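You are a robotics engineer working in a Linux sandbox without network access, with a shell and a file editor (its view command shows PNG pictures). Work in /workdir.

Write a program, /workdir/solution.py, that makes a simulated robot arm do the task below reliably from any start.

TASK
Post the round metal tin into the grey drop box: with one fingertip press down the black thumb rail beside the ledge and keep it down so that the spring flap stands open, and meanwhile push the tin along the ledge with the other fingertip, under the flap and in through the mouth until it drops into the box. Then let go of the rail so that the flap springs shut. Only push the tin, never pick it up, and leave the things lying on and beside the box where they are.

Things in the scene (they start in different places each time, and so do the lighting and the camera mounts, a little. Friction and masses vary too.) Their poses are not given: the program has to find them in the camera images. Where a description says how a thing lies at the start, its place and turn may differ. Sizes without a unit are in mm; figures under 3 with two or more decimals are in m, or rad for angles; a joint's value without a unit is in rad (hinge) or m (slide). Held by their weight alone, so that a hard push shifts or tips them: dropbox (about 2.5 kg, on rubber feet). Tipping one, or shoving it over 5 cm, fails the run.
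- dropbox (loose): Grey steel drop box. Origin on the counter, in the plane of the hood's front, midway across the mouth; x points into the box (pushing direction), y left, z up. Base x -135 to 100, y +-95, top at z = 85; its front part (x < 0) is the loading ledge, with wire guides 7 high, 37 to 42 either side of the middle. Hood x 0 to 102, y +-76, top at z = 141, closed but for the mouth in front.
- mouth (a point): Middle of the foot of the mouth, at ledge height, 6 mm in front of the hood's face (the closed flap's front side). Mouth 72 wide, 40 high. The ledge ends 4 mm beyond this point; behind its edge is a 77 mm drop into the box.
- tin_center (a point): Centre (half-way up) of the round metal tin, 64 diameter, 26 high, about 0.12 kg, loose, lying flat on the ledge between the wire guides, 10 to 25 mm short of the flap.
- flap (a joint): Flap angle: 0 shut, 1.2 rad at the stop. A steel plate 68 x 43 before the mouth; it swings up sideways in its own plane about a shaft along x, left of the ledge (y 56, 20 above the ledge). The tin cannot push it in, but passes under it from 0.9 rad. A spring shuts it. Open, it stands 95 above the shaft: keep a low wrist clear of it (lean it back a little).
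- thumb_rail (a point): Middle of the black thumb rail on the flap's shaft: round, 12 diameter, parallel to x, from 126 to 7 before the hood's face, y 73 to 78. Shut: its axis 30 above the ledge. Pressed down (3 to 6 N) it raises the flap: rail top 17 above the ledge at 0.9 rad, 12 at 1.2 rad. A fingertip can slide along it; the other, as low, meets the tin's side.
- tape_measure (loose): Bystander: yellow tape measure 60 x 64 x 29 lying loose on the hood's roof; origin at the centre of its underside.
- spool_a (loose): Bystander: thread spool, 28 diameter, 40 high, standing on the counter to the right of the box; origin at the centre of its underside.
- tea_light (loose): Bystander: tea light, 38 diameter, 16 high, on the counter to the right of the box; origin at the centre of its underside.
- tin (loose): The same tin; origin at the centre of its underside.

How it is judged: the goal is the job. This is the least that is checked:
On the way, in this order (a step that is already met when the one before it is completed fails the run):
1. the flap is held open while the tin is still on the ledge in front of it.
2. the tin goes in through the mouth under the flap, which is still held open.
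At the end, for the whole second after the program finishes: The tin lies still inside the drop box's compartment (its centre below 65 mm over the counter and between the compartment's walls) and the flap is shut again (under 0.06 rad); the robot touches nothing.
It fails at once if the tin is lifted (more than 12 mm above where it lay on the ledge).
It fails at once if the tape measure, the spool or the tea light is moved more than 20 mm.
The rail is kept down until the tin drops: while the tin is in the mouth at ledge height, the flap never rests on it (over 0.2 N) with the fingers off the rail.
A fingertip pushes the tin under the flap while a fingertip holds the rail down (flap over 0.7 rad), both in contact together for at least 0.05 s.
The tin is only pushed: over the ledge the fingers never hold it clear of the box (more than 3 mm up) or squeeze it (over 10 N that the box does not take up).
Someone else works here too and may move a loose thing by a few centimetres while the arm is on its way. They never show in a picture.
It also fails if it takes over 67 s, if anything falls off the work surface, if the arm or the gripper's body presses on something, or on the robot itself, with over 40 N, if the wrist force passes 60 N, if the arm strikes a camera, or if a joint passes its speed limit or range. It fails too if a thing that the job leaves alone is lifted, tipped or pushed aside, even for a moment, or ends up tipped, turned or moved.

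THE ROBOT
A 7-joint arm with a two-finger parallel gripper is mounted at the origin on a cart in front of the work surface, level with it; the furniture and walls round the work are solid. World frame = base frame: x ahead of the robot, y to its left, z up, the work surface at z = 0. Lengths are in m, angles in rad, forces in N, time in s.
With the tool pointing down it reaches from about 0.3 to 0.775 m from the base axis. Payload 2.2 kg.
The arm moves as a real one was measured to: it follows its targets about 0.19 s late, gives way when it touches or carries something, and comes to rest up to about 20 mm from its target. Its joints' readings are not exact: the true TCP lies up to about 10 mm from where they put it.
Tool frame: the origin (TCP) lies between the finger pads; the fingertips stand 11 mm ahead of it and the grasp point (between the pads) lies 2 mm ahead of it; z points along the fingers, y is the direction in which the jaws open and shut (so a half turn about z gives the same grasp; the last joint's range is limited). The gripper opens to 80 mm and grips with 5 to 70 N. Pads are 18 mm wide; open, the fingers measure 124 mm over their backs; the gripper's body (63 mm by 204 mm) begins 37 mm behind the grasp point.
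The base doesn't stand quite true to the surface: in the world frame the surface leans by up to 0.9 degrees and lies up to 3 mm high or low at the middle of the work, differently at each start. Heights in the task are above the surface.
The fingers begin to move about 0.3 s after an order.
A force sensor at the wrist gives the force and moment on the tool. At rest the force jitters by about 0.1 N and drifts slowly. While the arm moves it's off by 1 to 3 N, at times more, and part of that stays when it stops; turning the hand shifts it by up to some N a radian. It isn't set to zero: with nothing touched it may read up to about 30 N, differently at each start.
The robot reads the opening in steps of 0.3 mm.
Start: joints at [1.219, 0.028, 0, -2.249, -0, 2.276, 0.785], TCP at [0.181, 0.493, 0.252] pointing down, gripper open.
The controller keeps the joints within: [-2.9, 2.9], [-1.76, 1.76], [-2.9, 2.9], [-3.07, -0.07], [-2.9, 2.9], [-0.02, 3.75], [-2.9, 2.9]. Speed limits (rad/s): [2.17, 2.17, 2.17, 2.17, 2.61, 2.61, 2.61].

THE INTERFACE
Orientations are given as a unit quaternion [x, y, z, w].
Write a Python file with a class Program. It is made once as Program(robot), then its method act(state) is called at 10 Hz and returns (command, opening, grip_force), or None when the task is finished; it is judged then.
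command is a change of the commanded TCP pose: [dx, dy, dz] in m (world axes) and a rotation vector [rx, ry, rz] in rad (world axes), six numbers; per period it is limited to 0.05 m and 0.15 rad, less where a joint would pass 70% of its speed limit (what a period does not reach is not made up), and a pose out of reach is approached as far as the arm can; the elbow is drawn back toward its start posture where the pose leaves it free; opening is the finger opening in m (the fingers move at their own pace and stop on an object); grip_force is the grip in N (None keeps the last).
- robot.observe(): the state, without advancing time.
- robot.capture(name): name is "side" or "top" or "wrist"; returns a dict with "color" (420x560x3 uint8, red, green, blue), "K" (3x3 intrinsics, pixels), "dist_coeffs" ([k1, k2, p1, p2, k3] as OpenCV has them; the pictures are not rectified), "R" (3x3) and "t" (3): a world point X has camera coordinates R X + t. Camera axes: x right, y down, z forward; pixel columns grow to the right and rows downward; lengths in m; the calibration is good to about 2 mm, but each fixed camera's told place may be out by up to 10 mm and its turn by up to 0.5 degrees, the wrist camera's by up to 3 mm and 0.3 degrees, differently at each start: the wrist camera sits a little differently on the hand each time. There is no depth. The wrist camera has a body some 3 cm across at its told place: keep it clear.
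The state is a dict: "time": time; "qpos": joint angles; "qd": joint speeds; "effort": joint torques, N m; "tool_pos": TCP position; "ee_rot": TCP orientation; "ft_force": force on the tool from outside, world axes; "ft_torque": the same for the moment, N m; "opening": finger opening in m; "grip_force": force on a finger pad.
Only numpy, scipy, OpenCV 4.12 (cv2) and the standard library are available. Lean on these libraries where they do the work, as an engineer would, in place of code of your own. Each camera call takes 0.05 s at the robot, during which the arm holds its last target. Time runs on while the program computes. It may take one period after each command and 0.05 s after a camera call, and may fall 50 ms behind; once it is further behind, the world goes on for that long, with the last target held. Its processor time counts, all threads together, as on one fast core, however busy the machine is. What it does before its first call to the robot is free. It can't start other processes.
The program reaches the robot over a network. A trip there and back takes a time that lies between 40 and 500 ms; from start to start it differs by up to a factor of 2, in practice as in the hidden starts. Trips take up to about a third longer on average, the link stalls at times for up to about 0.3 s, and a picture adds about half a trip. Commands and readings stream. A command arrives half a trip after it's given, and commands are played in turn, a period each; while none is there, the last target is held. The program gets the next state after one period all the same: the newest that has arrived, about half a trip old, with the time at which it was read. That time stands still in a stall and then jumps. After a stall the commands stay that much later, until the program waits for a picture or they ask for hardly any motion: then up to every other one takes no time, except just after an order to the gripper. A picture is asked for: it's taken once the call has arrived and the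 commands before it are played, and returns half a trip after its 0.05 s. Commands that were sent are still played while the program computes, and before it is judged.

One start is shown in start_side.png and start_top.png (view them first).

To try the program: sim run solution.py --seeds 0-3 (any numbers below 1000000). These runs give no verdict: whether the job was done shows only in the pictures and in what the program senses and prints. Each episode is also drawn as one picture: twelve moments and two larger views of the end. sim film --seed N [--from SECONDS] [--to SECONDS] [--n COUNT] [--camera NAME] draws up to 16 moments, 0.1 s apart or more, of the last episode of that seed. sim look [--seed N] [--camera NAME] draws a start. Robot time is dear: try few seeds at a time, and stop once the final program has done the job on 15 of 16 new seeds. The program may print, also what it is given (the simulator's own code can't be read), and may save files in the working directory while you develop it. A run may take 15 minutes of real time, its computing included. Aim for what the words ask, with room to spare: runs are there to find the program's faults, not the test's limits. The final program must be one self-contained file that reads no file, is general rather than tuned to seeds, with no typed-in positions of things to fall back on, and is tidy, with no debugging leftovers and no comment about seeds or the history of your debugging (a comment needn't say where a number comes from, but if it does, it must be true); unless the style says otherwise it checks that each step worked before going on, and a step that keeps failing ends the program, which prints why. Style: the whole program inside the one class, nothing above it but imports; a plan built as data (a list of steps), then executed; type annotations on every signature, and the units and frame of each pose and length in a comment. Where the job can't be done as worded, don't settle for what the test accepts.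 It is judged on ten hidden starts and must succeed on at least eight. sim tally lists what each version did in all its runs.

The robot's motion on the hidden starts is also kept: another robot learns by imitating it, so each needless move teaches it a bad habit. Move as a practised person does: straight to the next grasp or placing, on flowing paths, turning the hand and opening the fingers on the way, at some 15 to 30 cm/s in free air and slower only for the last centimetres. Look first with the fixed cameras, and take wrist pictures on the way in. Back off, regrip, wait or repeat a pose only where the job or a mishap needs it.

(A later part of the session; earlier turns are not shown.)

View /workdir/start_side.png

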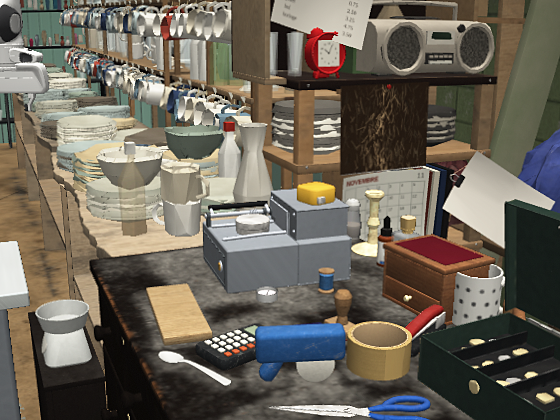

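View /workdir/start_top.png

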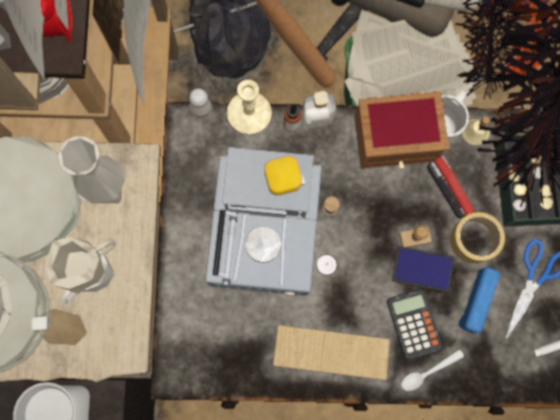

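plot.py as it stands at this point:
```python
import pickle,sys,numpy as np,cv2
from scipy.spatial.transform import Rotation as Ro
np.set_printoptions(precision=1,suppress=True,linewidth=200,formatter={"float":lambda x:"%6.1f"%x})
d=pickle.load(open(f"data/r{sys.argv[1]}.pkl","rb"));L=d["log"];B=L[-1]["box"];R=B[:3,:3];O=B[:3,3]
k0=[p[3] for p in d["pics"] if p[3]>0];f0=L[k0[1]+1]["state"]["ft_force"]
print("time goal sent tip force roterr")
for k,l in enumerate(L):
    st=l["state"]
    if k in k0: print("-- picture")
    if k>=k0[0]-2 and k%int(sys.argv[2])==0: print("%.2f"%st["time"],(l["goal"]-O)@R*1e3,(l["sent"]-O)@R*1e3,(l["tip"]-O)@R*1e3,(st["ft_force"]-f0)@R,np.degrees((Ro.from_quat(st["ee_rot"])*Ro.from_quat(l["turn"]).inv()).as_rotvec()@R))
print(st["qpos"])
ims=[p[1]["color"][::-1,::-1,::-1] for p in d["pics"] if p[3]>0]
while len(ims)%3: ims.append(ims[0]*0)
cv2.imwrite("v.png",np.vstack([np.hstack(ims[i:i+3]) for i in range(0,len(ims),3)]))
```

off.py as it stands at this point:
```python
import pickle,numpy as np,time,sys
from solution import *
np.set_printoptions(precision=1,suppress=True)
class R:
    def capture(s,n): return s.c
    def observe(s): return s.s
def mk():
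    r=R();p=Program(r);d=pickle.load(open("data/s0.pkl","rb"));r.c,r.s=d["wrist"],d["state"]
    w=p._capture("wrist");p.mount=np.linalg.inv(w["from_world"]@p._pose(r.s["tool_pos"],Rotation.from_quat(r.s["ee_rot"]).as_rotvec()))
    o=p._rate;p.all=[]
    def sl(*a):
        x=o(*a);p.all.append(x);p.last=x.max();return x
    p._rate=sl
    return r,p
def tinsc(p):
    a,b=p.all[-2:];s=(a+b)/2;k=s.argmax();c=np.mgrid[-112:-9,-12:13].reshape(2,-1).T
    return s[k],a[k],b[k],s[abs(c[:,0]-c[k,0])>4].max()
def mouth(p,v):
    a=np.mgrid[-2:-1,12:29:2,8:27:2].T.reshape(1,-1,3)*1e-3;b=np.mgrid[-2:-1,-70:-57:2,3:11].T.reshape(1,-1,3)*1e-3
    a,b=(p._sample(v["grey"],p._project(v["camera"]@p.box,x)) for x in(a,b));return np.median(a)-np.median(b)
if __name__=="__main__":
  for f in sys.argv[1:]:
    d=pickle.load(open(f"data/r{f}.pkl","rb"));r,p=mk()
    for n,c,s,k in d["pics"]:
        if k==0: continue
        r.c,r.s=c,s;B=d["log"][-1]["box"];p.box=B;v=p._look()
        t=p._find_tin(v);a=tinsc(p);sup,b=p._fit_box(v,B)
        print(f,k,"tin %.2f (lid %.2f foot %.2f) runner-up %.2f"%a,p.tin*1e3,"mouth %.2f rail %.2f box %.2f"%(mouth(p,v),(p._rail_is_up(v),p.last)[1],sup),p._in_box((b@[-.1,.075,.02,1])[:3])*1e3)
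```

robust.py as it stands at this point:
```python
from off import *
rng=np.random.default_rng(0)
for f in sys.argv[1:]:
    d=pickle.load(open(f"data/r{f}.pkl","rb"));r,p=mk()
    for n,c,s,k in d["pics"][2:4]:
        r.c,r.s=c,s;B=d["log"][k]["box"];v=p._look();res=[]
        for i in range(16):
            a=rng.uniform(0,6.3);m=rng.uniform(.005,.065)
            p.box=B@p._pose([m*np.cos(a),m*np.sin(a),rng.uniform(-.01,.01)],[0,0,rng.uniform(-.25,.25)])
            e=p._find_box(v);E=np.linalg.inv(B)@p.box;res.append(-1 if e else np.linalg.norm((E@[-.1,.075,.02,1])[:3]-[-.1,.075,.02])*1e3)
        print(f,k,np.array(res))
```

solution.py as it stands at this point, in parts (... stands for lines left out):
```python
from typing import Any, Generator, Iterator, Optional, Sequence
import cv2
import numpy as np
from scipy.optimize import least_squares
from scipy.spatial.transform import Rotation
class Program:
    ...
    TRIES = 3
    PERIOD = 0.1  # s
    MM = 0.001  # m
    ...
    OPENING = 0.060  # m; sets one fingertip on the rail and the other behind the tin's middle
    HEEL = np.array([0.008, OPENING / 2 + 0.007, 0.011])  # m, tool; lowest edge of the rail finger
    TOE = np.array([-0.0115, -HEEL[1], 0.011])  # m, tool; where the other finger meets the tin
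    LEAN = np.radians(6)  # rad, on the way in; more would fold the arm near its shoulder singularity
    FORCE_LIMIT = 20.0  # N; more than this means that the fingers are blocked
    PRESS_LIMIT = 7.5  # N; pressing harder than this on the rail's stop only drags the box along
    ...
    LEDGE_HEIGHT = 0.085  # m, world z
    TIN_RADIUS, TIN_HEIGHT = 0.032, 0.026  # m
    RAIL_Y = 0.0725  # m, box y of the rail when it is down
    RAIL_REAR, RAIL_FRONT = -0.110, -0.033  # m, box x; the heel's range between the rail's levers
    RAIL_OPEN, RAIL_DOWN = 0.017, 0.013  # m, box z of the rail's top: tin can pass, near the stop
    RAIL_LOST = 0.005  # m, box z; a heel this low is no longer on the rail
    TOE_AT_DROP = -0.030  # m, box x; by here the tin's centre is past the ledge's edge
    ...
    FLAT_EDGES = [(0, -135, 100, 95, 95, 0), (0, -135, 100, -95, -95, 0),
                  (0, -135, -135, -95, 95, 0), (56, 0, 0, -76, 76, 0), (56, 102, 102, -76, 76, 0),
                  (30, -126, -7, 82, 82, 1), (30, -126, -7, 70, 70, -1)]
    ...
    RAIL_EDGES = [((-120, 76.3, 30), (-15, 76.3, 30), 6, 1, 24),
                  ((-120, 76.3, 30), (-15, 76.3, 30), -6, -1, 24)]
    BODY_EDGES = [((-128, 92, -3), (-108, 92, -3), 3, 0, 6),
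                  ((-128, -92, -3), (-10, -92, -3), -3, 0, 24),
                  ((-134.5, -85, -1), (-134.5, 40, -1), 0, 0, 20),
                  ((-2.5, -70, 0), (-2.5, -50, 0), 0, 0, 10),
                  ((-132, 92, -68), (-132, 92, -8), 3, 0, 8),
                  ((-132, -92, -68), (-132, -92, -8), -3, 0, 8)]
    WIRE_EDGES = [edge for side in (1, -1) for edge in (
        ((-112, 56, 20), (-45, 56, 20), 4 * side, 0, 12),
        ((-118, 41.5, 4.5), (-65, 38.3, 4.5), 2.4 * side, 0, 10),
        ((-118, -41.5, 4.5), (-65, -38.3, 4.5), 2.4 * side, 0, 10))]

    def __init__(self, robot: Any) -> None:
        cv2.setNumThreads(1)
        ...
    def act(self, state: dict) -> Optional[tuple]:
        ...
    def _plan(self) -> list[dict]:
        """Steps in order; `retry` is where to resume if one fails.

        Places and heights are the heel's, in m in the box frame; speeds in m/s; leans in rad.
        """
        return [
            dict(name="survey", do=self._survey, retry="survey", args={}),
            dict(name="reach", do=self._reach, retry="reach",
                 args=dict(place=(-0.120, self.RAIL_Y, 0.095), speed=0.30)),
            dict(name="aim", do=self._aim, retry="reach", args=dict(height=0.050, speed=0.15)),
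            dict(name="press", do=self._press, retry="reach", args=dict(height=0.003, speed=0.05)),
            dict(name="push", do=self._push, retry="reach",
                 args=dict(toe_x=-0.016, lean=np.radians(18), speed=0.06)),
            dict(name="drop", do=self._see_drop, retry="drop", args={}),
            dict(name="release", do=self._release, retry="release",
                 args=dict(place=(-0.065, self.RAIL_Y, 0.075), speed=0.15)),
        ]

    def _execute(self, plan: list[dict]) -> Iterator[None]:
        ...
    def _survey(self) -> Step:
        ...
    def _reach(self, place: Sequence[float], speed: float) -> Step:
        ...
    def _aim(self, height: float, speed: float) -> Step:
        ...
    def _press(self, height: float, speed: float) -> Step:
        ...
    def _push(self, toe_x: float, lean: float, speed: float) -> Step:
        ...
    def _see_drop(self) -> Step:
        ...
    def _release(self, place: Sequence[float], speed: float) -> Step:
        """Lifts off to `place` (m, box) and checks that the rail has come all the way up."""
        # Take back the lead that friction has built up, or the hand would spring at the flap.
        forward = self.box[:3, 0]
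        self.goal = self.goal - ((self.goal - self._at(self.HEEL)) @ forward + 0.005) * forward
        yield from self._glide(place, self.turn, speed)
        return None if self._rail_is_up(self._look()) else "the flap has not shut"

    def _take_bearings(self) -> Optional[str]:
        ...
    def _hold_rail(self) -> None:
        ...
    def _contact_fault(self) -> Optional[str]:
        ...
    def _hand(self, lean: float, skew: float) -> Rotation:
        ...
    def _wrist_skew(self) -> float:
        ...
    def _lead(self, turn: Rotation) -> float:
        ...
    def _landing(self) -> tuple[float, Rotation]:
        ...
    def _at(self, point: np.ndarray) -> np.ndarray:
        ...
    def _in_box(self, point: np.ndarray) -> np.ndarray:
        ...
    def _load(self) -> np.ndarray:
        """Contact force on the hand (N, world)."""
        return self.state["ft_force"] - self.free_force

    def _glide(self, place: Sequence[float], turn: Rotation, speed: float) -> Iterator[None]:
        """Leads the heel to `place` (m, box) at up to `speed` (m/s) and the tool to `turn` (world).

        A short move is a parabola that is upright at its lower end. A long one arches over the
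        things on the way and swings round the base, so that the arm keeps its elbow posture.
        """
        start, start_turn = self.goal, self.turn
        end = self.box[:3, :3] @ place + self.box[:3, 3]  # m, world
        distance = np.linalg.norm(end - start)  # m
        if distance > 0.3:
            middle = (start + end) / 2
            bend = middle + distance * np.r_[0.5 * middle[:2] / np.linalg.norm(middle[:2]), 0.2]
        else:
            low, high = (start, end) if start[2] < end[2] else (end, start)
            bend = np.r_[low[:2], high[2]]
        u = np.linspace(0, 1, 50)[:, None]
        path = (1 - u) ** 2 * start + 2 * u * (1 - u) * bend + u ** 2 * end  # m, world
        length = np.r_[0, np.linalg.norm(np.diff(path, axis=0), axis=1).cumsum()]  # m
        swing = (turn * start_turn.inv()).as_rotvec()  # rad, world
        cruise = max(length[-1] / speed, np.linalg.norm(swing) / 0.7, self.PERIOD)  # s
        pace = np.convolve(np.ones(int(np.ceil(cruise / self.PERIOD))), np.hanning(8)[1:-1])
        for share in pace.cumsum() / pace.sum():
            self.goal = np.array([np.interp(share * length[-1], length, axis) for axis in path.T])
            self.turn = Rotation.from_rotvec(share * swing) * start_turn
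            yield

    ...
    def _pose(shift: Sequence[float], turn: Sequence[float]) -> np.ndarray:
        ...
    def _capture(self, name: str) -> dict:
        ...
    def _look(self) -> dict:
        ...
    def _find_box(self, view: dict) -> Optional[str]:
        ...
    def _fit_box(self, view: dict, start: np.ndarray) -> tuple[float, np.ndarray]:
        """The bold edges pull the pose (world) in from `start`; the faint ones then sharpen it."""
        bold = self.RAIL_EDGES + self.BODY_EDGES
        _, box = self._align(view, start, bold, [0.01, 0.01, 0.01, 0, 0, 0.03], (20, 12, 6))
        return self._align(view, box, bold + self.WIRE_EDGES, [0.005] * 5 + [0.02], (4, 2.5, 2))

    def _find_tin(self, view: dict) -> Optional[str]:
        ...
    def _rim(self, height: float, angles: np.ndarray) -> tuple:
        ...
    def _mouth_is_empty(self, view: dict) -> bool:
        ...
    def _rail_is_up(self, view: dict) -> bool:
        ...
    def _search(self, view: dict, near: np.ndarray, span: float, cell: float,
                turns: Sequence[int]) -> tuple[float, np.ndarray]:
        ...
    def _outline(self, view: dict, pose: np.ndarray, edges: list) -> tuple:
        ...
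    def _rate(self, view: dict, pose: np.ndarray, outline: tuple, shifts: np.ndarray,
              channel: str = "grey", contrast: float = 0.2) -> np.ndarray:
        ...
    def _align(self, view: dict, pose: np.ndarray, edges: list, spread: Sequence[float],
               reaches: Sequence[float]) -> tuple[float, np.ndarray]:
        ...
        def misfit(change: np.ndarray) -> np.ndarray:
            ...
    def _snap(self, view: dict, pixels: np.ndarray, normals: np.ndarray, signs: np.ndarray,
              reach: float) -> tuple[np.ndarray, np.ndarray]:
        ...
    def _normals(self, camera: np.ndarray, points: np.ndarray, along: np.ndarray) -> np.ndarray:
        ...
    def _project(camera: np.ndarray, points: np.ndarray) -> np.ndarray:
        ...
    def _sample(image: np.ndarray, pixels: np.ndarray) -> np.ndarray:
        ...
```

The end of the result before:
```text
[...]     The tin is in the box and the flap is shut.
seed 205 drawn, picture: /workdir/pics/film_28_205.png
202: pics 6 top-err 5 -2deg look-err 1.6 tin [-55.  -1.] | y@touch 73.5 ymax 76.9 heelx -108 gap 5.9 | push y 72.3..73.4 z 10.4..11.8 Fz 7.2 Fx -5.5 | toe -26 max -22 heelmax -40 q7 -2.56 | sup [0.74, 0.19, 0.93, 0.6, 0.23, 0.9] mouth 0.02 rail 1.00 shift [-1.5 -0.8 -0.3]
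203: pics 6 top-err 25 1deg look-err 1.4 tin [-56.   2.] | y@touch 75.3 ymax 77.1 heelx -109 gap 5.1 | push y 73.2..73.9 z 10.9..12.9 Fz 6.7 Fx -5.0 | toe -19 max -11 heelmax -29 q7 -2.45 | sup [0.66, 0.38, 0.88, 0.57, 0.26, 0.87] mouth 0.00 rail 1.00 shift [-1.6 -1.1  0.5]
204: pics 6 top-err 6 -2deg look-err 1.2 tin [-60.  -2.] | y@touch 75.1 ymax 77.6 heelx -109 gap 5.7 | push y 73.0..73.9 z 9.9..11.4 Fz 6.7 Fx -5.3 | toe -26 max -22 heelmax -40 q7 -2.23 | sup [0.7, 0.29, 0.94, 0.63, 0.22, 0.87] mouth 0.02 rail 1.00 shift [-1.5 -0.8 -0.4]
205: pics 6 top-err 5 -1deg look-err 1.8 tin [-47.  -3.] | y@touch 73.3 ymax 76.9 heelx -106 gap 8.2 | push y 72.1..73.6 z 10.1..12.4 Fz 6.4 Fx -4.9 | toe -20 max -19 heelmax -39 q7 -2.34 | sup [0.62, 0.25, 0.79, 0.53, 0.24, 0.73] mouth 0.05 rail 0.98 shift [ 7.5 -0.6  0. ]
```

```bash
cd /workdir; python3 plot.py 203 1 | tail -22; python3 plot.py 205 1 | tail -60; python3 - <<'E'
from off import *
d=pickle.load(open("data/r205.pkl","rb"));r,p=mk();ims=[]
for i in(2,3,5):
    n,r.c,r.s,k=d["pics"][i];p.box=d["log"][min(k,len(d["log"])-1)]["box"];v=p._look()
    im=cv2.resize(v["colour"].astype(np.uint8)[...,::-1],None,fx=2,fy=2,interpolation=cv2.INTER_CUBIC)
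    for u in p._project(v["camera"]@p.box,p._outline(v,p.box,p.RAIL_EDGES+p.BODY_EDGES+p.WIRE_EDGES)[0]): cv2.circle(im,tuple((u*2+1).astype(int).tolist()),1,(0,0,255),-1)
    ims.append(im[::-1,::-1][:,200:])
cv2.imwrite("v.png",np.vstack([np.hstack(ims[:2])[:600],np.hstack([ims[2],ims[2]*0])]))
E
```

View /workdir/v.png

```text
10.21 [ -43.6   72.5    3.1] [ -33.7   72.2    7.0] [ -82.1   73.8   12.7] [  -1.2   -0.8    0.8] [   0.5    7.5   -1.4]
10.31 [ -39.1   72.5    3.1] [ -29.3   72.2    6.9] [ -76.1   73.9   12.5] [  -3.1    0.5    3.8] [   0.5    7.3   -1.6]
10.41 [ -36.2   72.5    3.0] [ -26.4   72.2    6.8] [ -70.4   73.8   12.3] [  -2.7   -0.1    3.5] [   0.5    6.9   -1.6]
10.51 [ -34.9   72.5    3.0] [ -25.0   72.1    6.8] [ -65.2   73.3   12.2] [  -4.2   -0.3    3.8] [   0.4    6.3   -1.6]
10.61 [ -34.5   72.5    3.0] [ -24.7   72.1    6.8] [ -59.8   73.3   12.2] [  -4.0   -1.1    3.7] [   0.4    5.5   -1.5]
10.71 [ -34.5   72.5    3.0] [ -24.7   72.1    6.8] [ -54.1   73.3   12.1] [  -3.9   -0.3    4.1] [   0.4    4.6   -1.4]
10.81 [ -34.5   72.5    3.0] [ -24.7   72.1    6.8] [ -48.6   73.4   12.1] [  -3.6   -0.2    4.3] [   0.4    3.8   -1.3]
-- picture
10.91 [ -41.5   72.5    3.7] [ -31.7   72.1    7.5] [ -36.6   73.2   10.9] [  -3.8   -0.4    4.9] [   0.4    3.0   -1.1]
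11.56 [ -41.5   72.4    6.8] [ -31.7   72.1   10.7] [ -36.4   73.2   10.9] [  -4.0   -0.2    4.5] [   0.3    2.1   -0.8]
11.66 [ -41.5   72.3   13.7] [ -31.7   71.9   17.5] [ -36.4   73.2   10.9] [  -3.9   -0.1    4.5] [   0.3    2.1   -0.8]
11.76 [ -41.9   72.2   24.2] [ -32.0   71.8   28.0] [ -36.4   73.2   10.9] [  -3.8   -0.1    4.4] [   0.3    2.1   -0.8]
11.86 [ -42.9   72.0   37.1] [ -33.1   71.6   40.9] [ -36.5   73.2   10.9] [  -3.8   -0.5    4.6] [   0.3    2.1   -0.8]
11.96 [ -45.1   71.9   50.5] [ -35.3   71.5   54.3] [ -36.3   73.2   11.0] [  -3.2   -0.2    4.1] [   0.3    2.1   -0.8]
12.06 [ -49.2   71.9   62.7] [ -39.4   71.5   66.5] [ -36.2   73.2   11.1] [  -3.6   -0.2    4.3] [   0.3    2.1   -0.7]
12.16 [ -55.3   72.1   71.2] [ -45.4   71.7   75.0] [ -36.2   73.2   11.2] [  -3.1    0.3    3.8] [   0.3    2.0   -0.7]
12.26 [ -61.2   72.3   74.5] [ -51.4   71.9   78.3] [ -35.4   73.6   13.5] [  -2.2    0.7    2.4] [   0.3    1.8   -0.6]
12.36 [ -64.3   72.5   75.0] [ -54.4   72.1   78.8] [ -33.0   74.3   20.2] [  -1.6   -0.3    2.2] [   0.2    1.3   -0.5]
12.46 [ -65.0   72.5   75.0] [ -55.2   72.1   78.8] [ -29.4   73.5   31.1] [   0.6    0.0    1.2] [   0.2    0.4   -0.4]
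-- picture
12.56 [ -65.0   72.5   75.0] [ -55.2   72.1   78.8] [ -46.7   72.8   72.7] [   0.5    0.2    0.5] [   0.2   -0.1   -0.4]
[  -0.4    0.5   -0.0   -2.0    0.0    2.8   -2.4]
6.29 [-106.2   71.7   58.2] [-103.9   73.7   58.6] [-118.7   79.3   91.1] [  -0.1   -0.3    0.4] [  -0.4    2.4   -1.5]
6.38 [-106.1   71.7   52.2] [-103.9   73.7   52.6] [-118.7   79.3   91.1] [   0.0    0.0    0.1] [  -0.3    2.5   -1.7]
6.49 [-106.1   71.7   49.5] [-103.9   73.7   49.8] [-118.6   79.4   91.0] [  -0.3   -0.1    0.3] [  -0.2    2.6   -1.7]
6.59 [-106.1   71.7   48.8] [-103.9   73.7   49.2] [-118.3   79.3   90.9] [  -0.1   -0.2    0.1] [  -0.1    2.5   -1.7]
-- picture
6.69 [-111.3   73.8   46.5] [-103.6   73.6   49.2] [-111.6   73.8   46.5] [  -0.3    0.4    0.4] [  -0.1    2.3   -1.6]
7.71 [-110.4   73.6   46.1] [-102.7   73.4   48.8] [-110.7   73.7   47.2] [   0.0    0.0    0.0] [  -0.6    1.6   -0.7]
7.81 [-109.0   73.3   44.4] [-101.3   73.1   47.1] [-110.7   73.7   47.2] [  -0.0   -0.6   -0.1] [  -0.6    1.6   -0.6]
7.91 [-107.7   73.0   41.2] [-100.0   72.9   43.8] [-110.7   73.8   47.2] [  -0.2   -0.2    0.0] [  -0.6    1.6   -0.6]
8.01 [-106.8   72.8   37.0] [ -99.1   72.7   39.6] [-110.7   73.8   47.2] [  -0.3   -0.5    0.2] [  -0.6    1.6   -0.6]
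8.10 [-106.2   72.7   32.5] [ -98.6   72.5   35.1] [-110.7   73.7   47.2] [  -0.3   -0.4   -0.1] [  -0.7    1.6   -0.6]
8.20 [-105.9   72.6   28.0] [ -98.2   72.5   30.6] [-110.7   73.8   47.2] [  -0.4   -0.3    0.1] [  -0.7    1.6   -0.6]
8.31 [-105.6   72.5   23.4] [ -97.9   72.4   26.1] [-110.7   74.1   47.2] [  -0.5   -0.6   -0.0] [  -0.7    1.6   -0.6]
8.41 [-105.4   72.5   18.9] [ -97.8   72.4   21.6] [-110.4   74.3   47.3] [  -0.4   -0.1    0.1] [  -0.6    1.6   -0.6]
8.50 [-105.4   72.5   14.4] [ -97.7   72.4   17.0] [-110.0   74.4   47.4] [  -0.5   -0.2    0.3] [  -0.5    1.6   -0.7]
8.61 [-105.3   72.5   10.1] [ -97.7   72.4   12.7] [-109.3   74.1   46.5] [  -0.2   -0.1    0.5] [  -0.4    1.6   -0.7]
8.71 [-105.4   72.5    6.6] [ -97.7   72.4    9.2] [-108.5   73.7   44.1] [  -0.2    0.2    0.3] [  -0.4    1.6   -0.8]
8.78 [-105.4   72.5    4.3] [ -97.7   72.4    6.9] [-108.1   73.5   41.2] [   0.1    0.0    0.5] [  -0.4    1.6   -0.8]
8.91 [-105.4   72.5    3.2] [ -97.7   72.4    5.9] [-107.4   73.3   35.2] [  -2.8    2.5    5.4] [  -0.4    1.6   -0.7]
9.00 [-105.4   72.5    3.0] [ -97.7   72.4    5.7] [-107.4   75.6   32.4] [  -0.7    1.3    2.8] [  -0.3    1.6   -0.5]
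9.11 [-105.4   72.5    3.0] [ -97.7   72.4    5.7] [-106.9   76.6   29.2] [  -0.1   -0.0    2.4] [  -0.3    1.5   -0.4]
9.21 [-105.4   72.5    3.0] [ -97.7   72.4    5.7] [-106.4   76.9   25.7] [  -0.6   -0.4    3.1] [  -0.2    1.4   -0.4]
9.29 [-105.4   72.5    3.0] [ -97.7   72.4    5.7] [-106.1   76.8   22.4] [  -1.5    0.9    4.4] [  -0.2    1.4   -0.4]
9.41 [-105.4   72.5    3.0] [ -97.7   72.4    5.7] [-105.7   75.9   17.4] [  -1.7    1.2    5.7] [  -0.2    1.4   -0.5]
9.51 [-105.1   72.5    3.1] [ -97.4   72.4    5.8] [-105.4   74.8   13.9] [  -1.3    0.9    3.6] [  -0.2    1.4   -0.6]
9.61 [-103.8   72.5    3.3] [ -96.1   72.4    5.9] [-105.3   74.1   11.8] [  -1.7    0.3    3.8] [  -0.1    1.7   -0.7]
9.71 [-100.8   72.5    3.4] [ -93.1   72.4    6.1] [-105.4   73.9   11.1] [  -1.6   -0.0    3.8] [  -0.0    2.3   -0.8]
9.80 [ -96.3   72.5    3.5] [ -88.6   72.4    6.1] [-105.3   73.9   11.1] [  -1.7   -0.1    3.9] [   0.0    3.1   -0.8]
9.90 [ -90.7   72.5    3.5] [ -83.0   72.4    6.2] [-105.3   73.9   11.0] [  -1.9   -0.0    4.4] [   0.1    4.0   -0.8]
10.00 [ -84.8   72.5    3.5] [ -77.1   72.4    6.2] [-105.3   74.0   11.0] [  -2.1    0.0    4.7] [   0.2    5.0   -0.8]
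10.11 [ -78.9   72.5    3.5] [ -71.2   72.4    6.2] [-105.3   73.9   11.0] [  -2.3   -0.0    4.4] [   0.3    6.0   -0.8]
10.20 [ -72.9   72.5    3.5] [ -65.3   72.4    6.1] [-105.3   73.9   11.0] [  -2.2    0.2    4.3] [   0.3    7.0   -0.8]
10.31 [ -67.0   72.5    3.4] [ -59.3   72.4    6.1] [-105.1   73.9   11.0] [  -3.3    0.2    4.3] [   0.3    8.0   -0.7]
10.40 [ -61.1   72.5    3.3] [ -53.4   72.4    6.0] [-104.7   73.9   11.1] [  -4.0    0.3    3.8] [   0.3    8.9   -0.6]
10.51 [ -55.2   72.5    3.3] [ -47.5   72.4    5.9] [-102.6   73.8   11.6] [  -3.3    0.4    3.8] [   0.3    9.3   -0.5]
10.60 [ -49.3   72.5    3.2] [ -41.6   72.3    5.9] [ -98.9   73.5   12.1] [  -4.1    0.0    4.1] [   0.3    9.5   -0.4]
10.71 [ -43.7   72.5    3.1] [ -36.0   72.3    5.8] [ -93.2   73.5   12.4] [  -3.4   -0.8    3.3] [   0.3    9.4   -0.4]
10.81 [ -39.2   72.5    3.1] [ -31.5   72.3    5.7] [ -87.6   73.6   12.1] [  -4.9    0.6    6.4] [   0.3    9.2   -0.3]
10.90 [ -36.2   72.5    3.0] [ -28.5   72.3    5.7] [ -82.1   73.3   11.9] [  -2.1   -0.8    1.5] [   0.3    8.8   -0.3]
11.00 [ -34.9   72.5    3.0] [ -27.2   72.2    5.7] [ -76.2   73.4   11.6] [  -3.3    1.1    3.9] [   0.2    8.0   -0.2]
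11.11 [ -34.5   72.5    3.0] [ -26.9   72.2    5.7] [ -70.1   73.2   11.3] [  -4.8   -1.3    5.4] [   0.2    7.1   -0.1]
11.21 [ -34.5   72.5    3.0] [ -26.9   72.2    5.7] [ -65.1   72.6   11.2] [  -4.9   -1.1    4.3] [   0.1    6.2   -0.1]
11.30 [ -34.5   72.5    3.0] [ -26.9   72.2    5.7] [ -60.2   72.5   11.1] [  -1.7    0.3    1.2] [   0.1    5.3   -0.0]
11.41 [ -34.5   72.5    3.0] [ -26.9   72.2    5.7] [ -53.8   72.8   11.0] [  -4.7   -0.3    4.5] [   0.1    4.2    0.0]
11.49 [ -34.5   72.5    3.0] [ -26.9   72.2    5.7] [ -49.6   72.6   10.7] [  -4.8   -0.3    4.4] [   0.1    3.5    0.1]
-- picture
11.60 [ -44.9   72.5    3.7] [ -37.2   72.2    6.4] [ -39.9   72.1   10.1] [  -4.7   -0.7    4.2] [   0.0    2.8    0.1]
12.48 [ -44.9   72.5    6.8] [ -37.2   72.2    9.4] [ -39.9   72.1   10.1] [  -4.5   -0.3    4.3] [  -0.1    2.1    0.6]
12.59 [ -44.9   72.5   13.4] [ -37.2   72.2   16.1] [ -39.9   72.1   10.1] [  -4.8   -0.4    4.0] [  -0.1    2.1    0.6]
12.68 [ -45.1   72.4   23.7] [ -37.4   72.1   26.3] [ -39.9   72.1   10.1] [  -4.6   -0.5    4.3] [  -0.1    2.1    0.6]
12.78 [ -45.9   72.4   36.3] [ -38.2   72.1   38.9] [ -39.9   72.1   10.1] [  -4.6   -0.3    4.4] [  -0.1    2.1    0.6]
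12.89 [ -47.7   72.4   49.5] [ -40.0   72.1   52.1] [ -39.9   72.1   10.1] [  -4.6   -0.3    4.2] [  -0.1    2.1    0.6]
12.98 [ -50.9   72.4   61.6] [ -43.3   72.1   64.3] [ -39.9   72.1   10.1] [  -4.8   -0.4    4.5] [  -0.1    2.1    0.6]
13.09 [ -55.9   72.4   70.5] [ -48.3   72.1   73.2] [ -40.0   72.1   10.0] [  -4.3   -0.2    5.2] [  -0.1    2.0    0.6]
13.19 [ -61.3   72.5   74.3] [ -53.6   72.2   77.0] [ -39.9   72.1    9.9] [  -4.5   -0.6    4.9] [  -0.2    1.9    0.7]
13.29 [ -64.3   72.5   75.0] [ -56.6   72.2   77.6] [ -39.8   72.2   10.5] [  -4.0   -0.4    3.0] [  -0.2    1.8    0.8]
13.39 [ -65.0   72.5   75.0] [ -57.3   72.2   77.7] [ -38.6   73.0   13.6] [  -2.2    1.1    2.2] [  -0.2    1.6    0.8]
-- picture
13.49 [ -65.0   72.5   75.0] [ -57.3   72.2   77.7] [ -50.9   73.2   71.2] [  -1.6   -0.4    0.6] [  -0.2    0.9    0.8]
[  -0.3    0.4   -0.1   -2.2    0.0    2.9   -2.3]
```

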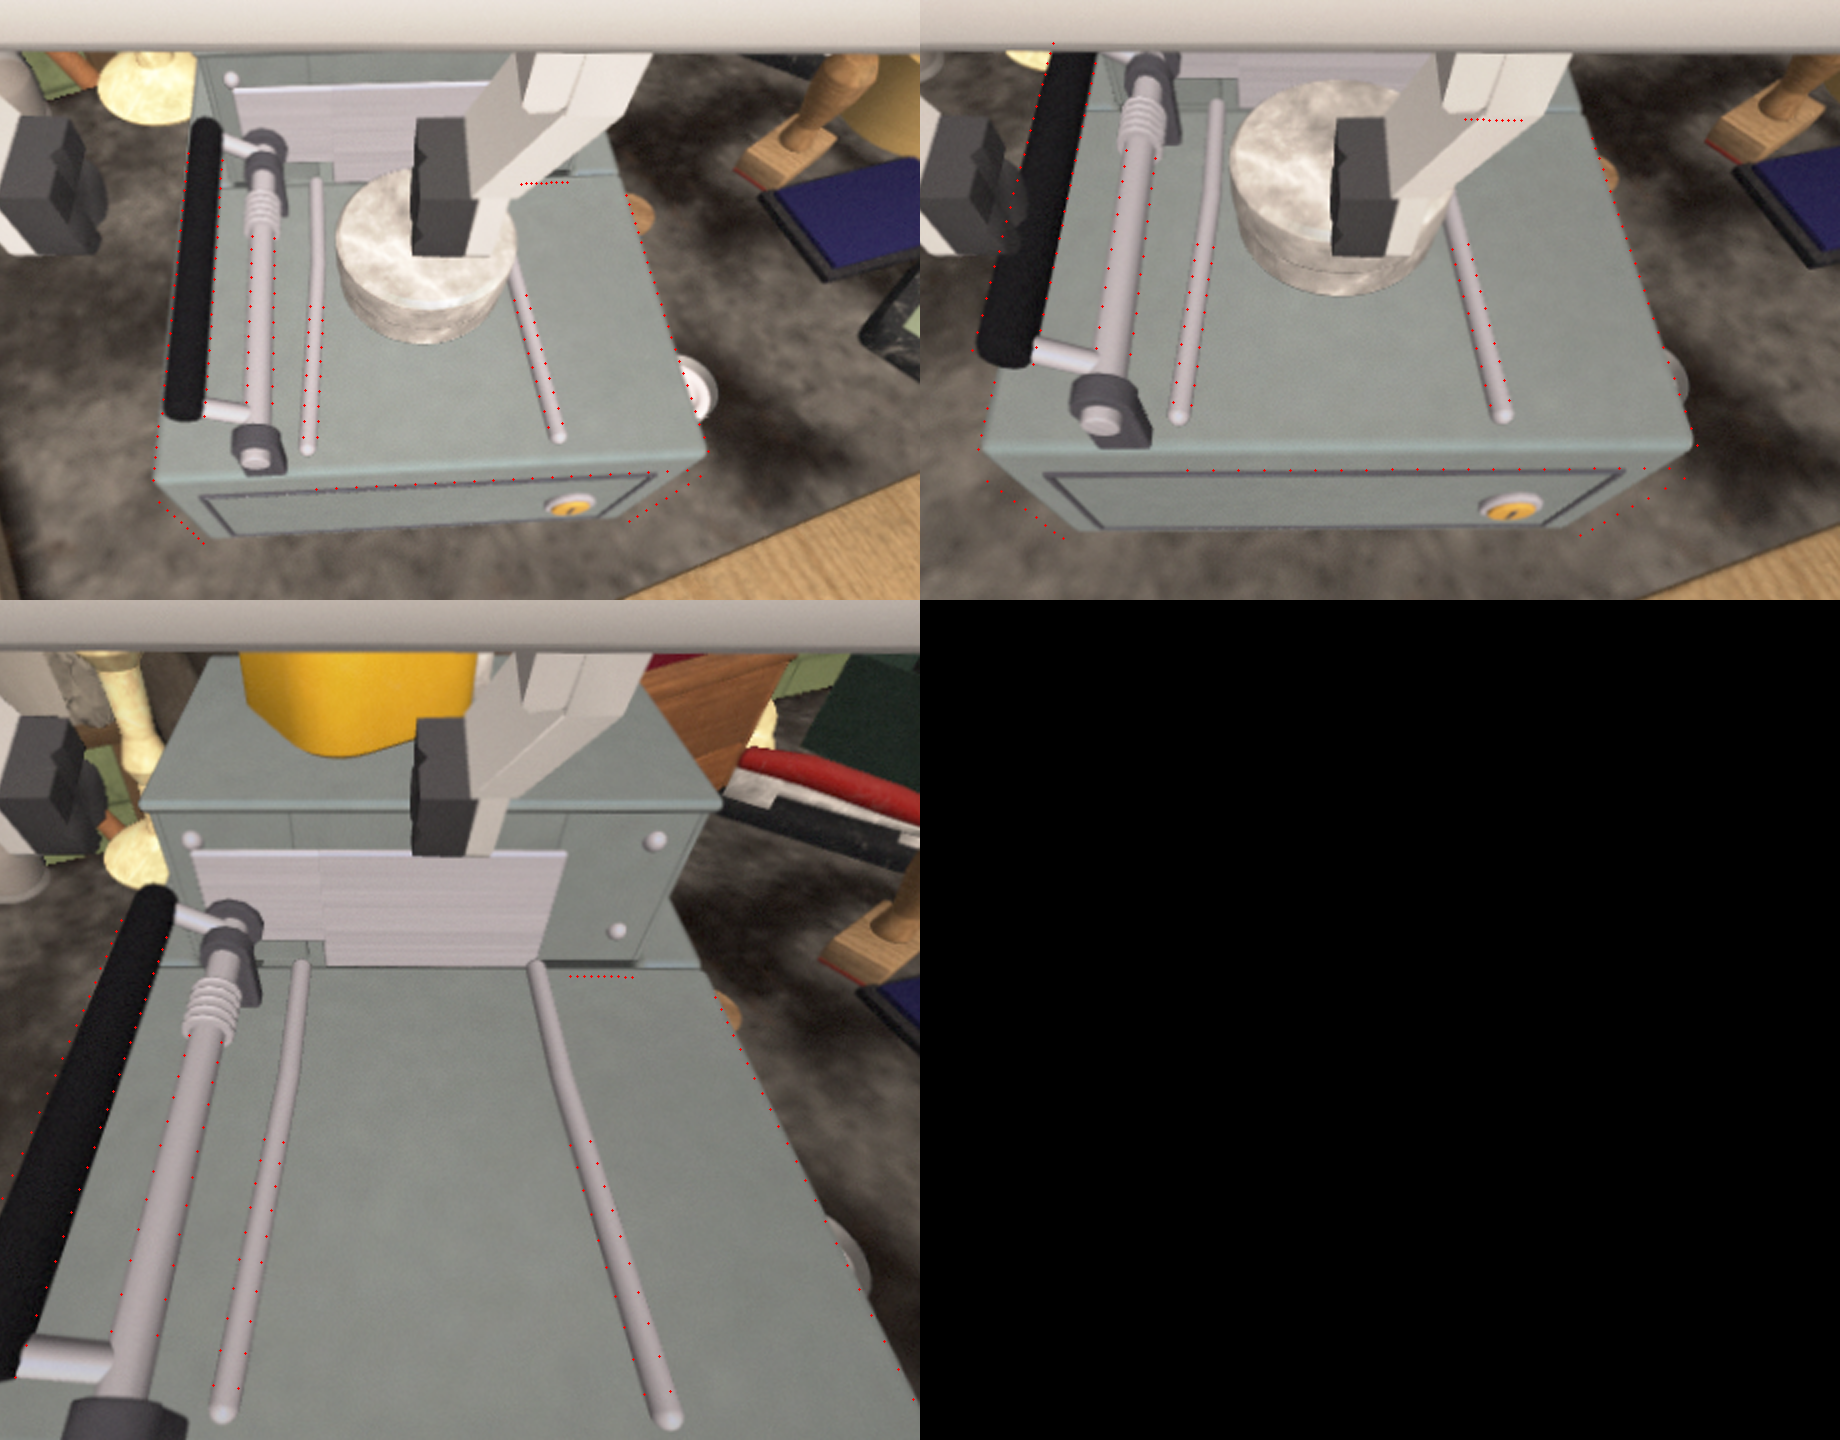

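```bash
cd /workdir; cat > t8.py <<'E'
from off import *
ims=[];C={"post":((-133.5,52,0),(-133.5,60,0),0,1,8),"ring":((-127,53,27),(-127,59,27),0,-1,8),"railend":((-126,74,24.3),(-126,78.5,24.3),0,1,8)}
rows=[]
for f in "0 109 138 103 200 201 202 203 204".split():
    d=pickle.load(open(f"data/r{f}.pkl","rb"));r,p=mk();pics=[x for x in d["pics"] if x[3]>0]
    for n,r.c,r.s,k in pics[:2]:
        p.box=d["log"][k]["box"];v=p._look();_,p.box=p._fit_box(v,p.box);o=[]
        for name,e in C.items():
            sh=np.mgrid[-6:6.1:.25,0:1,0:1].reshape(3,-1).T*1e-3
            s=p._rate(v,p.box,p._outline(v,p.box,[e]),sh,"grey",2.5);w=np.maximum(s-.7*s.max(),0);o+=[(w@sh[:,0]/w.sum())*1e3,s.max()*25]
        print(f,k,np.array(o));rows.append(o)
        if f in("0","202","204"):
            Z=8;P=v["camera"]@p.box;c=p._project(P,np.array([[-.128,.064,.018]]))[0].astype(int)-[40,35]
            im=cv2.resize(v["colour"].astype(np.uint8)[c[1]:c[1]+70,c[0]:c[0]+80,::-1],None,fx=Z,fy=Z,interpolation=cv2.INTER_CUBIC)
            for u in p._project(P,p._outline(v,p.box,list(C.values()))[0]): cv2.circle(im,tuple(((u-c+.5)*Z).astype(int).tolist()),2,(0,0,255),-1)
            ims.append(im[::-1,::-1])
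print(np.median(rows,0));cv2.imwrite("v.png",np.vstack([np.hstack(ims[::2]),np.hstack(ims[1::2])]))
E
python3 t8.py
cat > t7.py <<'E'
import glob,cv2
from off import *
r,p=mk();c=dict(pickle.load(open("data/s0.pkl","rb"))["top"]);o=[]
for f in sorted(glob.glob("looks/*.png")):
    c["color"]=cv2.imread(f)[...,::-1].copy();r.c=c;v=p._capture("top");A=p._pose([.55,0,0],[0,0,0])
    s,B=p._search(v,A,.42,.003,range(-72,73,3))
    m=np.zeros((420,560),np.uint8);cv2.fillConvexPoly(m,p._project(v["camera"]@B,np.array([[-.15,-.11,0],[-.15,.11,0],[.13,.11,0],[.13,-.11,0]])).astype(np.int32),1)
    v["grey"][m>0]=np.median(v["grey"][cv2.dilate(m,np.ones((9,9)))-m>0]);o.append([s,p._search(v,A,.42,.003,range(-72,73,3))[0]])
o=np.array(o);print(o[np.argsort(o[:,0]-o[:,1])][:8].T,o.min(0),o.max(0))
E
python3 t7.py
```

View /workdir/v.png

```text
0 29 [ 0.2  7.7  0.2  6.4  3.1 15.2]
0 36 [-0.4  7.5 -0.2  6.2  2.4 15.1]
109 28 [ 0.1  8.3 -0.2  7.   2.6 14.2]
109 38 [-0.5  8.4 -0.6  6.8  2.  14.5]
138 35 [-0.   7.4 -0.1  6.3  2.2 15.1]
138 45 [-0.4  7.3 -0.3  6.1  1.9 14.7]
103 31 [-0.3  6.3 -0.6  5.9  1.5  9.1]
103 41 [-0.5  6.8 -0.4  5.7  1.6  9.6]
200 32 [-0.2  6.9 -0.3  4.9  1.9 15.8]
200 41 [-0.4  7.4 -0.5  4.6  1.8 14.5]
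201 30 [-0.1  8.1 -0.6  5.9  1.8 15.6]
201 39 [-0.5  8.5 -0.5  5.5  1.7 14.9]
202 34 [-0.1  6.7 -0.1  5.   2.2 16.1]
202 43 [-0.3  7.4 -0.1  4.9  2.  15.5]
203 34 [-0.2  4.7 -0.4  5.6  1.9  9.7]
203 43 [-0.5  4.8 -0.6  5.5  1.6 10.8]
204 33 [-0.4  6.3 -0.5  6.7  1.7 14.5]
204 41 [-0.5  7.  -0.5  6.8  1.8 13.9]
[-0.3  7.4 -0.4  5.9  1.9 14.6]
[[5.  4.8 4.4 5.  4.9 5.1 5.2 5.5]
 [3.9 3.6 3.2 3.6 3.4 3.2 3.2 3.5]] [4.4 3. ] [7.4 3.9]
```

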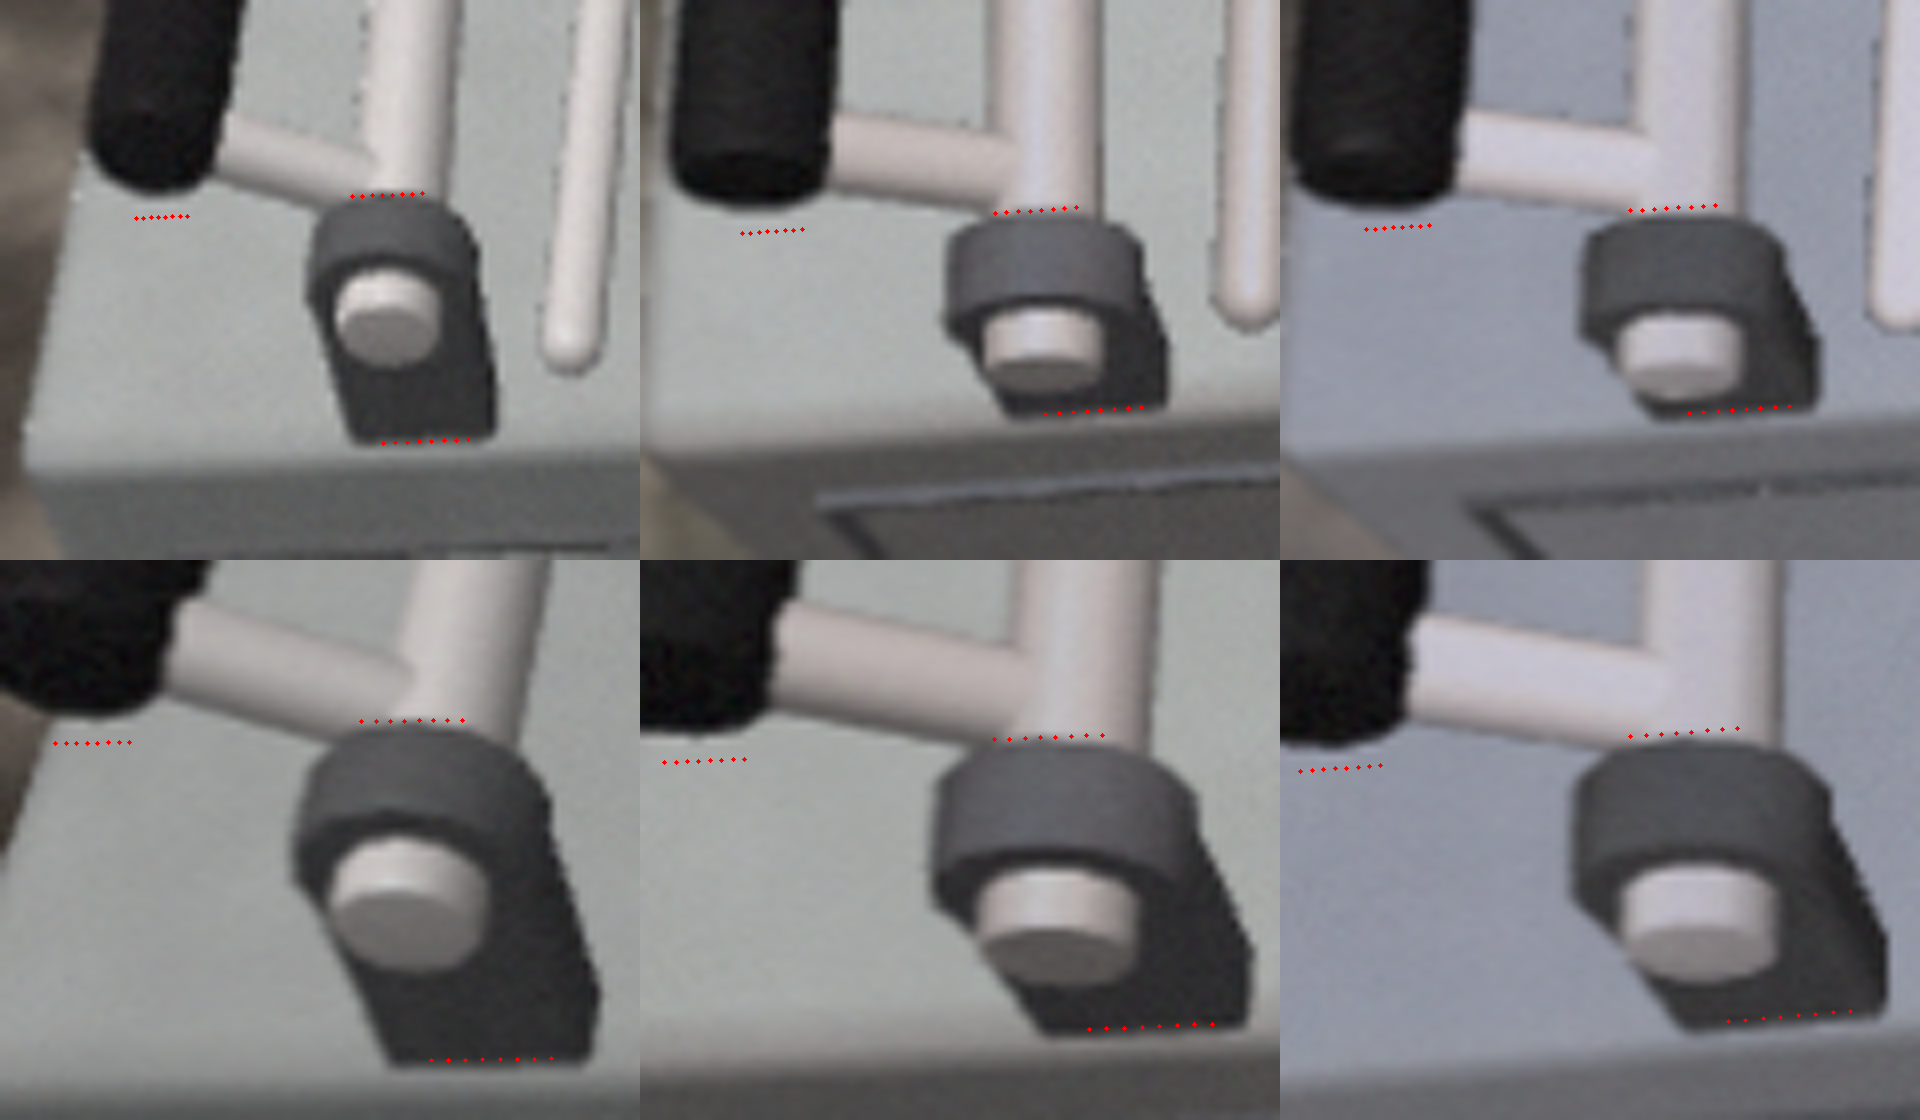

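```bash
cd /workdir; cat > edit.py <<'E'
s=open("solution.py").read()
def rep(a,b):
    global s
    assert s.count(a)==1,a
    s=s.replace(a,b)
rep('''    WIRE_EDGES = [''','''    END_EDGES = [((-124.1, 74, 24.3), (-124.1, 78.5, 24.3), 0, 1, 8),  # the rail's rear end
                 ((-127.4, 53, 27), (-127.4, 59, 27), 0, -1, 8),  # the dark bearing beside it
                 ((-133.8, 53, 0), (-133.8, 61, 0), 0, 1, 8)]  # that bearing's foot
    WIRE_EDGES = [''')
rep('''        """The bold edges pull the pose (world) in from `start`; the faint ones then sharpen it."""
        bold = self.RAIL_EDGES + self.BODY_EDGES
        _, box = self._align(view, start, bold, [0.01, 0.01, 0.01, 0, 0, 0.03], (20, 12, 6))
        return self._align(view, box, bold + self.WIRE_EDGES, [0.005] * 5 + [0.02], (4, 2.5, 2))
''','''        """Share of edges that fit, and the box's pose (world), beginning from the pose `start`.

        The bold edges pull the pose in. The rail's end and its bearing, which show in any light,
        then fix it lengthwise, and all edges together sharpen it.
        """
        bold = self.RAIL_EDGES + self.BODY_EDGES
        _, box = self._align(view, start, bold, [0.01, 0.01, 0.01, 0, 0, 0.03], (20, 12, 6))
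        shifts = np.mgrid[-30:30.1:0.5, -1:2, 0:1].reshape(3, -1).T * self.MM  # m, box
        scores = self._rate(view, box, self._outline(view, box, self.END_EDGES), shifts, "grey", 0.7)
        box = box @ self._pose(shifts[scores.argmax()] * [1, 0, 0], [0, 0, 0])
        return self._align(view, box, bold + self.END_EDGES + self.WIRE_EDGES,
                           [0.005] * 5 + [0.02], (4, 2.5, 2))
''')
rep('''        A short move is a parabola that is upright at its lower end. A long one arches over the
        things on the way and swings round the base, so that the arm keeps its elbow posture.
''','''        A short move is straight, or curves in to end upright if it goes down. A long one arches
        over the things on the way and swings round the base, so that the elbow keeps its posture.
''')
rep('''            low, high = (start, end) if start[2] < end[2] else (end, start)
            bend = np.r_[low[:2], high[2]]
''','''            bend = np.r_[end[:2], max(start[2], end[2])]
''')
rep('''((self.goal - self._at(self.HEEL)) @ forward + 0.005) * forward''','''((self.goal - self._at(self.HEEL)) @ forward) * forward''')
rep("place=(-0.065, self.RAIL_Y, 0.075)","place=(-0.080, self.RAIL_Y, 0.075)")
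open("solution.py","w").write(s)
E
python3 edit.py; python3 off.py 205 204 203 0 103| cut -c1-130;  python3 robust.py 205 204 203 109 138
for k in 0 2 4; do sed "s/A=p._pose/v['grey']=v['grey']-$k*v['warmth'];A=p._pose/" t7.py > t9.py; python3 t9.py; done
```

```text
205 33 tin 0.59 (lid 0.18 foot 1.00) runner-up 0.27 [-48.  -3.] mouth 0.25 rail 0.99 box 0.94 [-93.9  74.1  18.6]
205 42 tin 0.53 (lid 0.09 foot 0.97) runner-up 0.24 [-47.  -3.] mouth -0.22 rail 0.89 box 0.87 [-94.5  75.2  19.3]
205 82 tin 0.11 (lid 0.19 foot 0.03) runner-up 0.11 [-47.  -3.] mouth 0.05 rail -0.02 box 0.19 [-95.2  72.7  17.1]
205 93 tin 0.08 (lid 0.14 foot 0.02) runner-up 0.08 [-47.  -3.] mouth 0.44 rail 0.98 box 0.66 [-95.1  74.4  19.8]
204 33 tin 0.66 (lid 0.58 foot 0.75) runner-up 0.30 [-61.  -3.] mouth 0.20 rail 1.00 box 0.94 [-99.7  74.1  19.5]
204 41 tin 0.63 (lid 0.27 foot 1.00) runner-up 0.22 [-60.  -2.] mouth -0.22 rail 0.89 box 0.90 [-100.1   75.    19.9]
204 80 tin 0.09 (lid 0.15 foot 0.02) runner-up 0.08 [-60.  -2.] mouth 0.02 rail 0.05 box 0.33 [-100.4   74.2   16.4]
204 91 tin 0.08 (lid 0.10 foot 0.06) runner-up 0.08 [-60.  -2.] mouth 0.21 rail 1.00 box 0.72 [-100.5   74.2   19.8]
203 34 tin 0.69 (lid 0.37 foot 1.00) runner-up 0.40 [-56.   1.] mouth 0.24 rail 1.00 box 0.89 [-99.4  74.3  19.2]
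203 43 tin 0.57 (lid 0.15 foot 1.00) runner-up 0.26 [-56.   2.] mouth -0.17 rail 0.88 box 0.88 [-100.2   75.    19.9]
203 80 tin 0.10 (lid 0.15 foot 0.04) runner-up 0.09 [-56.   2.] mouth 0.00 rail 0.06 box 0.20 [-105.    73.7   17.6]
203 91 tin 0.08 (lid 0.10 foot 0.06) runner-up 0.08 [-56.   2.] mouth 0.26 rail 1.00 box 0.67 [-101.9   74.    20.3]
0 29 tin 0.70 (lid 0.41 foot 0.99) runner-up 0.31 [-48.   2.] mouth 0.17 rail 1.00 box 0.98 [-99.4  75.1  19.4]
0 36 tin 0.64 (lid 0.32 foot 0.95) runner-up 0.26 [-48.   2.] mouth 0.17 rail 1.00 box 0.95 [-100.1   75.    20.1]
0 66 tin 0.66 (lid 0.51 foot 0.81) runner-up 0.27 [-48.   3.] mouth 0.76 rail 0.13 box 0.44 [-99.8  75.4  18.4]
0 81 tin 0.40 (lid 0.06 foot 0.74) runner-up 0.29 [-47.   3.] mouth 0.48 rail 0.05 box 0.42 [-98.5  70.8  16.8]
0 97 tin 0.56 (lid 0.43 foot 0.69) runner-up 0.38 [-12.   1.] mouth 0.77 rail 0.07 box 0.20 [-111.9   75.2   17.9]
0 114 tin 0.09 (lid 0.15 foot 0.03) runner-up 0.09 [-12.   1.] mouth 0.02 rail 0.02 box 0.24 [-95.2  76.   22.5]
0 127 tin 0.10 (lid 0.22 foot -0.02) runner-up 0.10 [-12.   1.] mouth 0.16 rail 1.00 box 0.71 [-100.6   72.8   19.2]
103 31 tin 0.68 (lid 0.35 foot 1.00) runner-up 0.24 [-47.  -3.] mouth 0.23 rail 1.00 box 0.94 [-99.3  74.3  19.4]
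103 41 tin 0.65 (lid 0.33 foot 0.98) runner-up 0.19 [-48.  -2.] mouth -0.17 rail 0.89 box 0.84 [-100.2   75.    19.9]
103 82 tin 0.11 (lid 0.14 foot 0.08) runner-up 0.09 [-48.  -2.] mouth 0.06 rail 0.09 box 0.19 [-117.3   75.5   19.6]
103 93 tin 0.10 (lid 0.20 foot -0.01) runner-up 0.08 [-48.  -2.] mouth 0.19 rail 1.00 box 0.65 [-101.4   74.2   19.7]
205 33 [4.8 4.8 4.8 4.8 4.8 4.8 4.8 4.8 4.8 4.8 4.8 4.8 4.8 4.8 4.8 4.8]
205 42 [5.5 5.5 5.5 5.5 5.5 5.5 5.5 5.5 5.5 5.5 5.5 5.5 5.5 5.5 5.5 5.5]
204 33 [0.3 0.3 0.3 0.3 0.3 0.3 0.3 0.3 0.3 0.3 0.3 0.3 0.3 0.3 0.3 0.3]
204 41 [0.2 0.2 0.2 0.2 0.2 0.2 0.2 0.2 0.2 0.2 0.2 0.2 0.2 0.2 0.2 0.2]
203 34 [0.2 0.2 0.2 0.2 0.2 0.2 0.2 0.2 0.2 0.2 0.2 0.2 0.2 0.2 0.2 0.2]
203 43 [0.3 0.3 0.3 0.3 0.3 0.3 0.3 0.3 0.3 0.3 0.3 0.3 0.3 0.3 0.3 0.3]
109 28 [0.2 0.2 0.2 0.2 0.2 0.2 0.2 0.2 0.2 0.2 0.2 0.2 0.2 0.2 0.2 0.2]
109 38 [0.1 0.1 0.1 0.1 0.1 0.1 0.1 0.1 0.1 0.1 0.1 0.1 0.1 0.1 0.1 0.1]
138 35 [0.1 0.1 0.1 0.1 0.1 0.1 0.1 0.1 0.1 0.1 0.1 0.1 0.1 0.1 0.1 0.1]
138 45 [0.1 0.1 0.1 0.1 0.1 0.1 0.1 0.1 0.1 0.1 0.1 0.1 0.1 0.1 0.1 0.1]
[[5.  4.8 4.4 5.  4.9 5.1 5.2 5.5]
 [3.9 3.6 3.2 3.6 3.4 3.2 3.2 3.5]] [4.4 3. ] [7.4 3.9]
[[6.4 5.6 6.  6.2 6.6 6.1 6.3 6.7]
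 [4.5 3.6 4.1 4.1 4.5 3.8 3.9 4.2]] [5.6 3.1] [8.2 4.5]
[[6.8 6.8 7.2 7.3 7.2 7.2 7.1 6.8]
 [4.7 4.7 5.  5.  4.9 4.8 4.6 4.3]] [6.5 3.8] [8.4 5. ]
```

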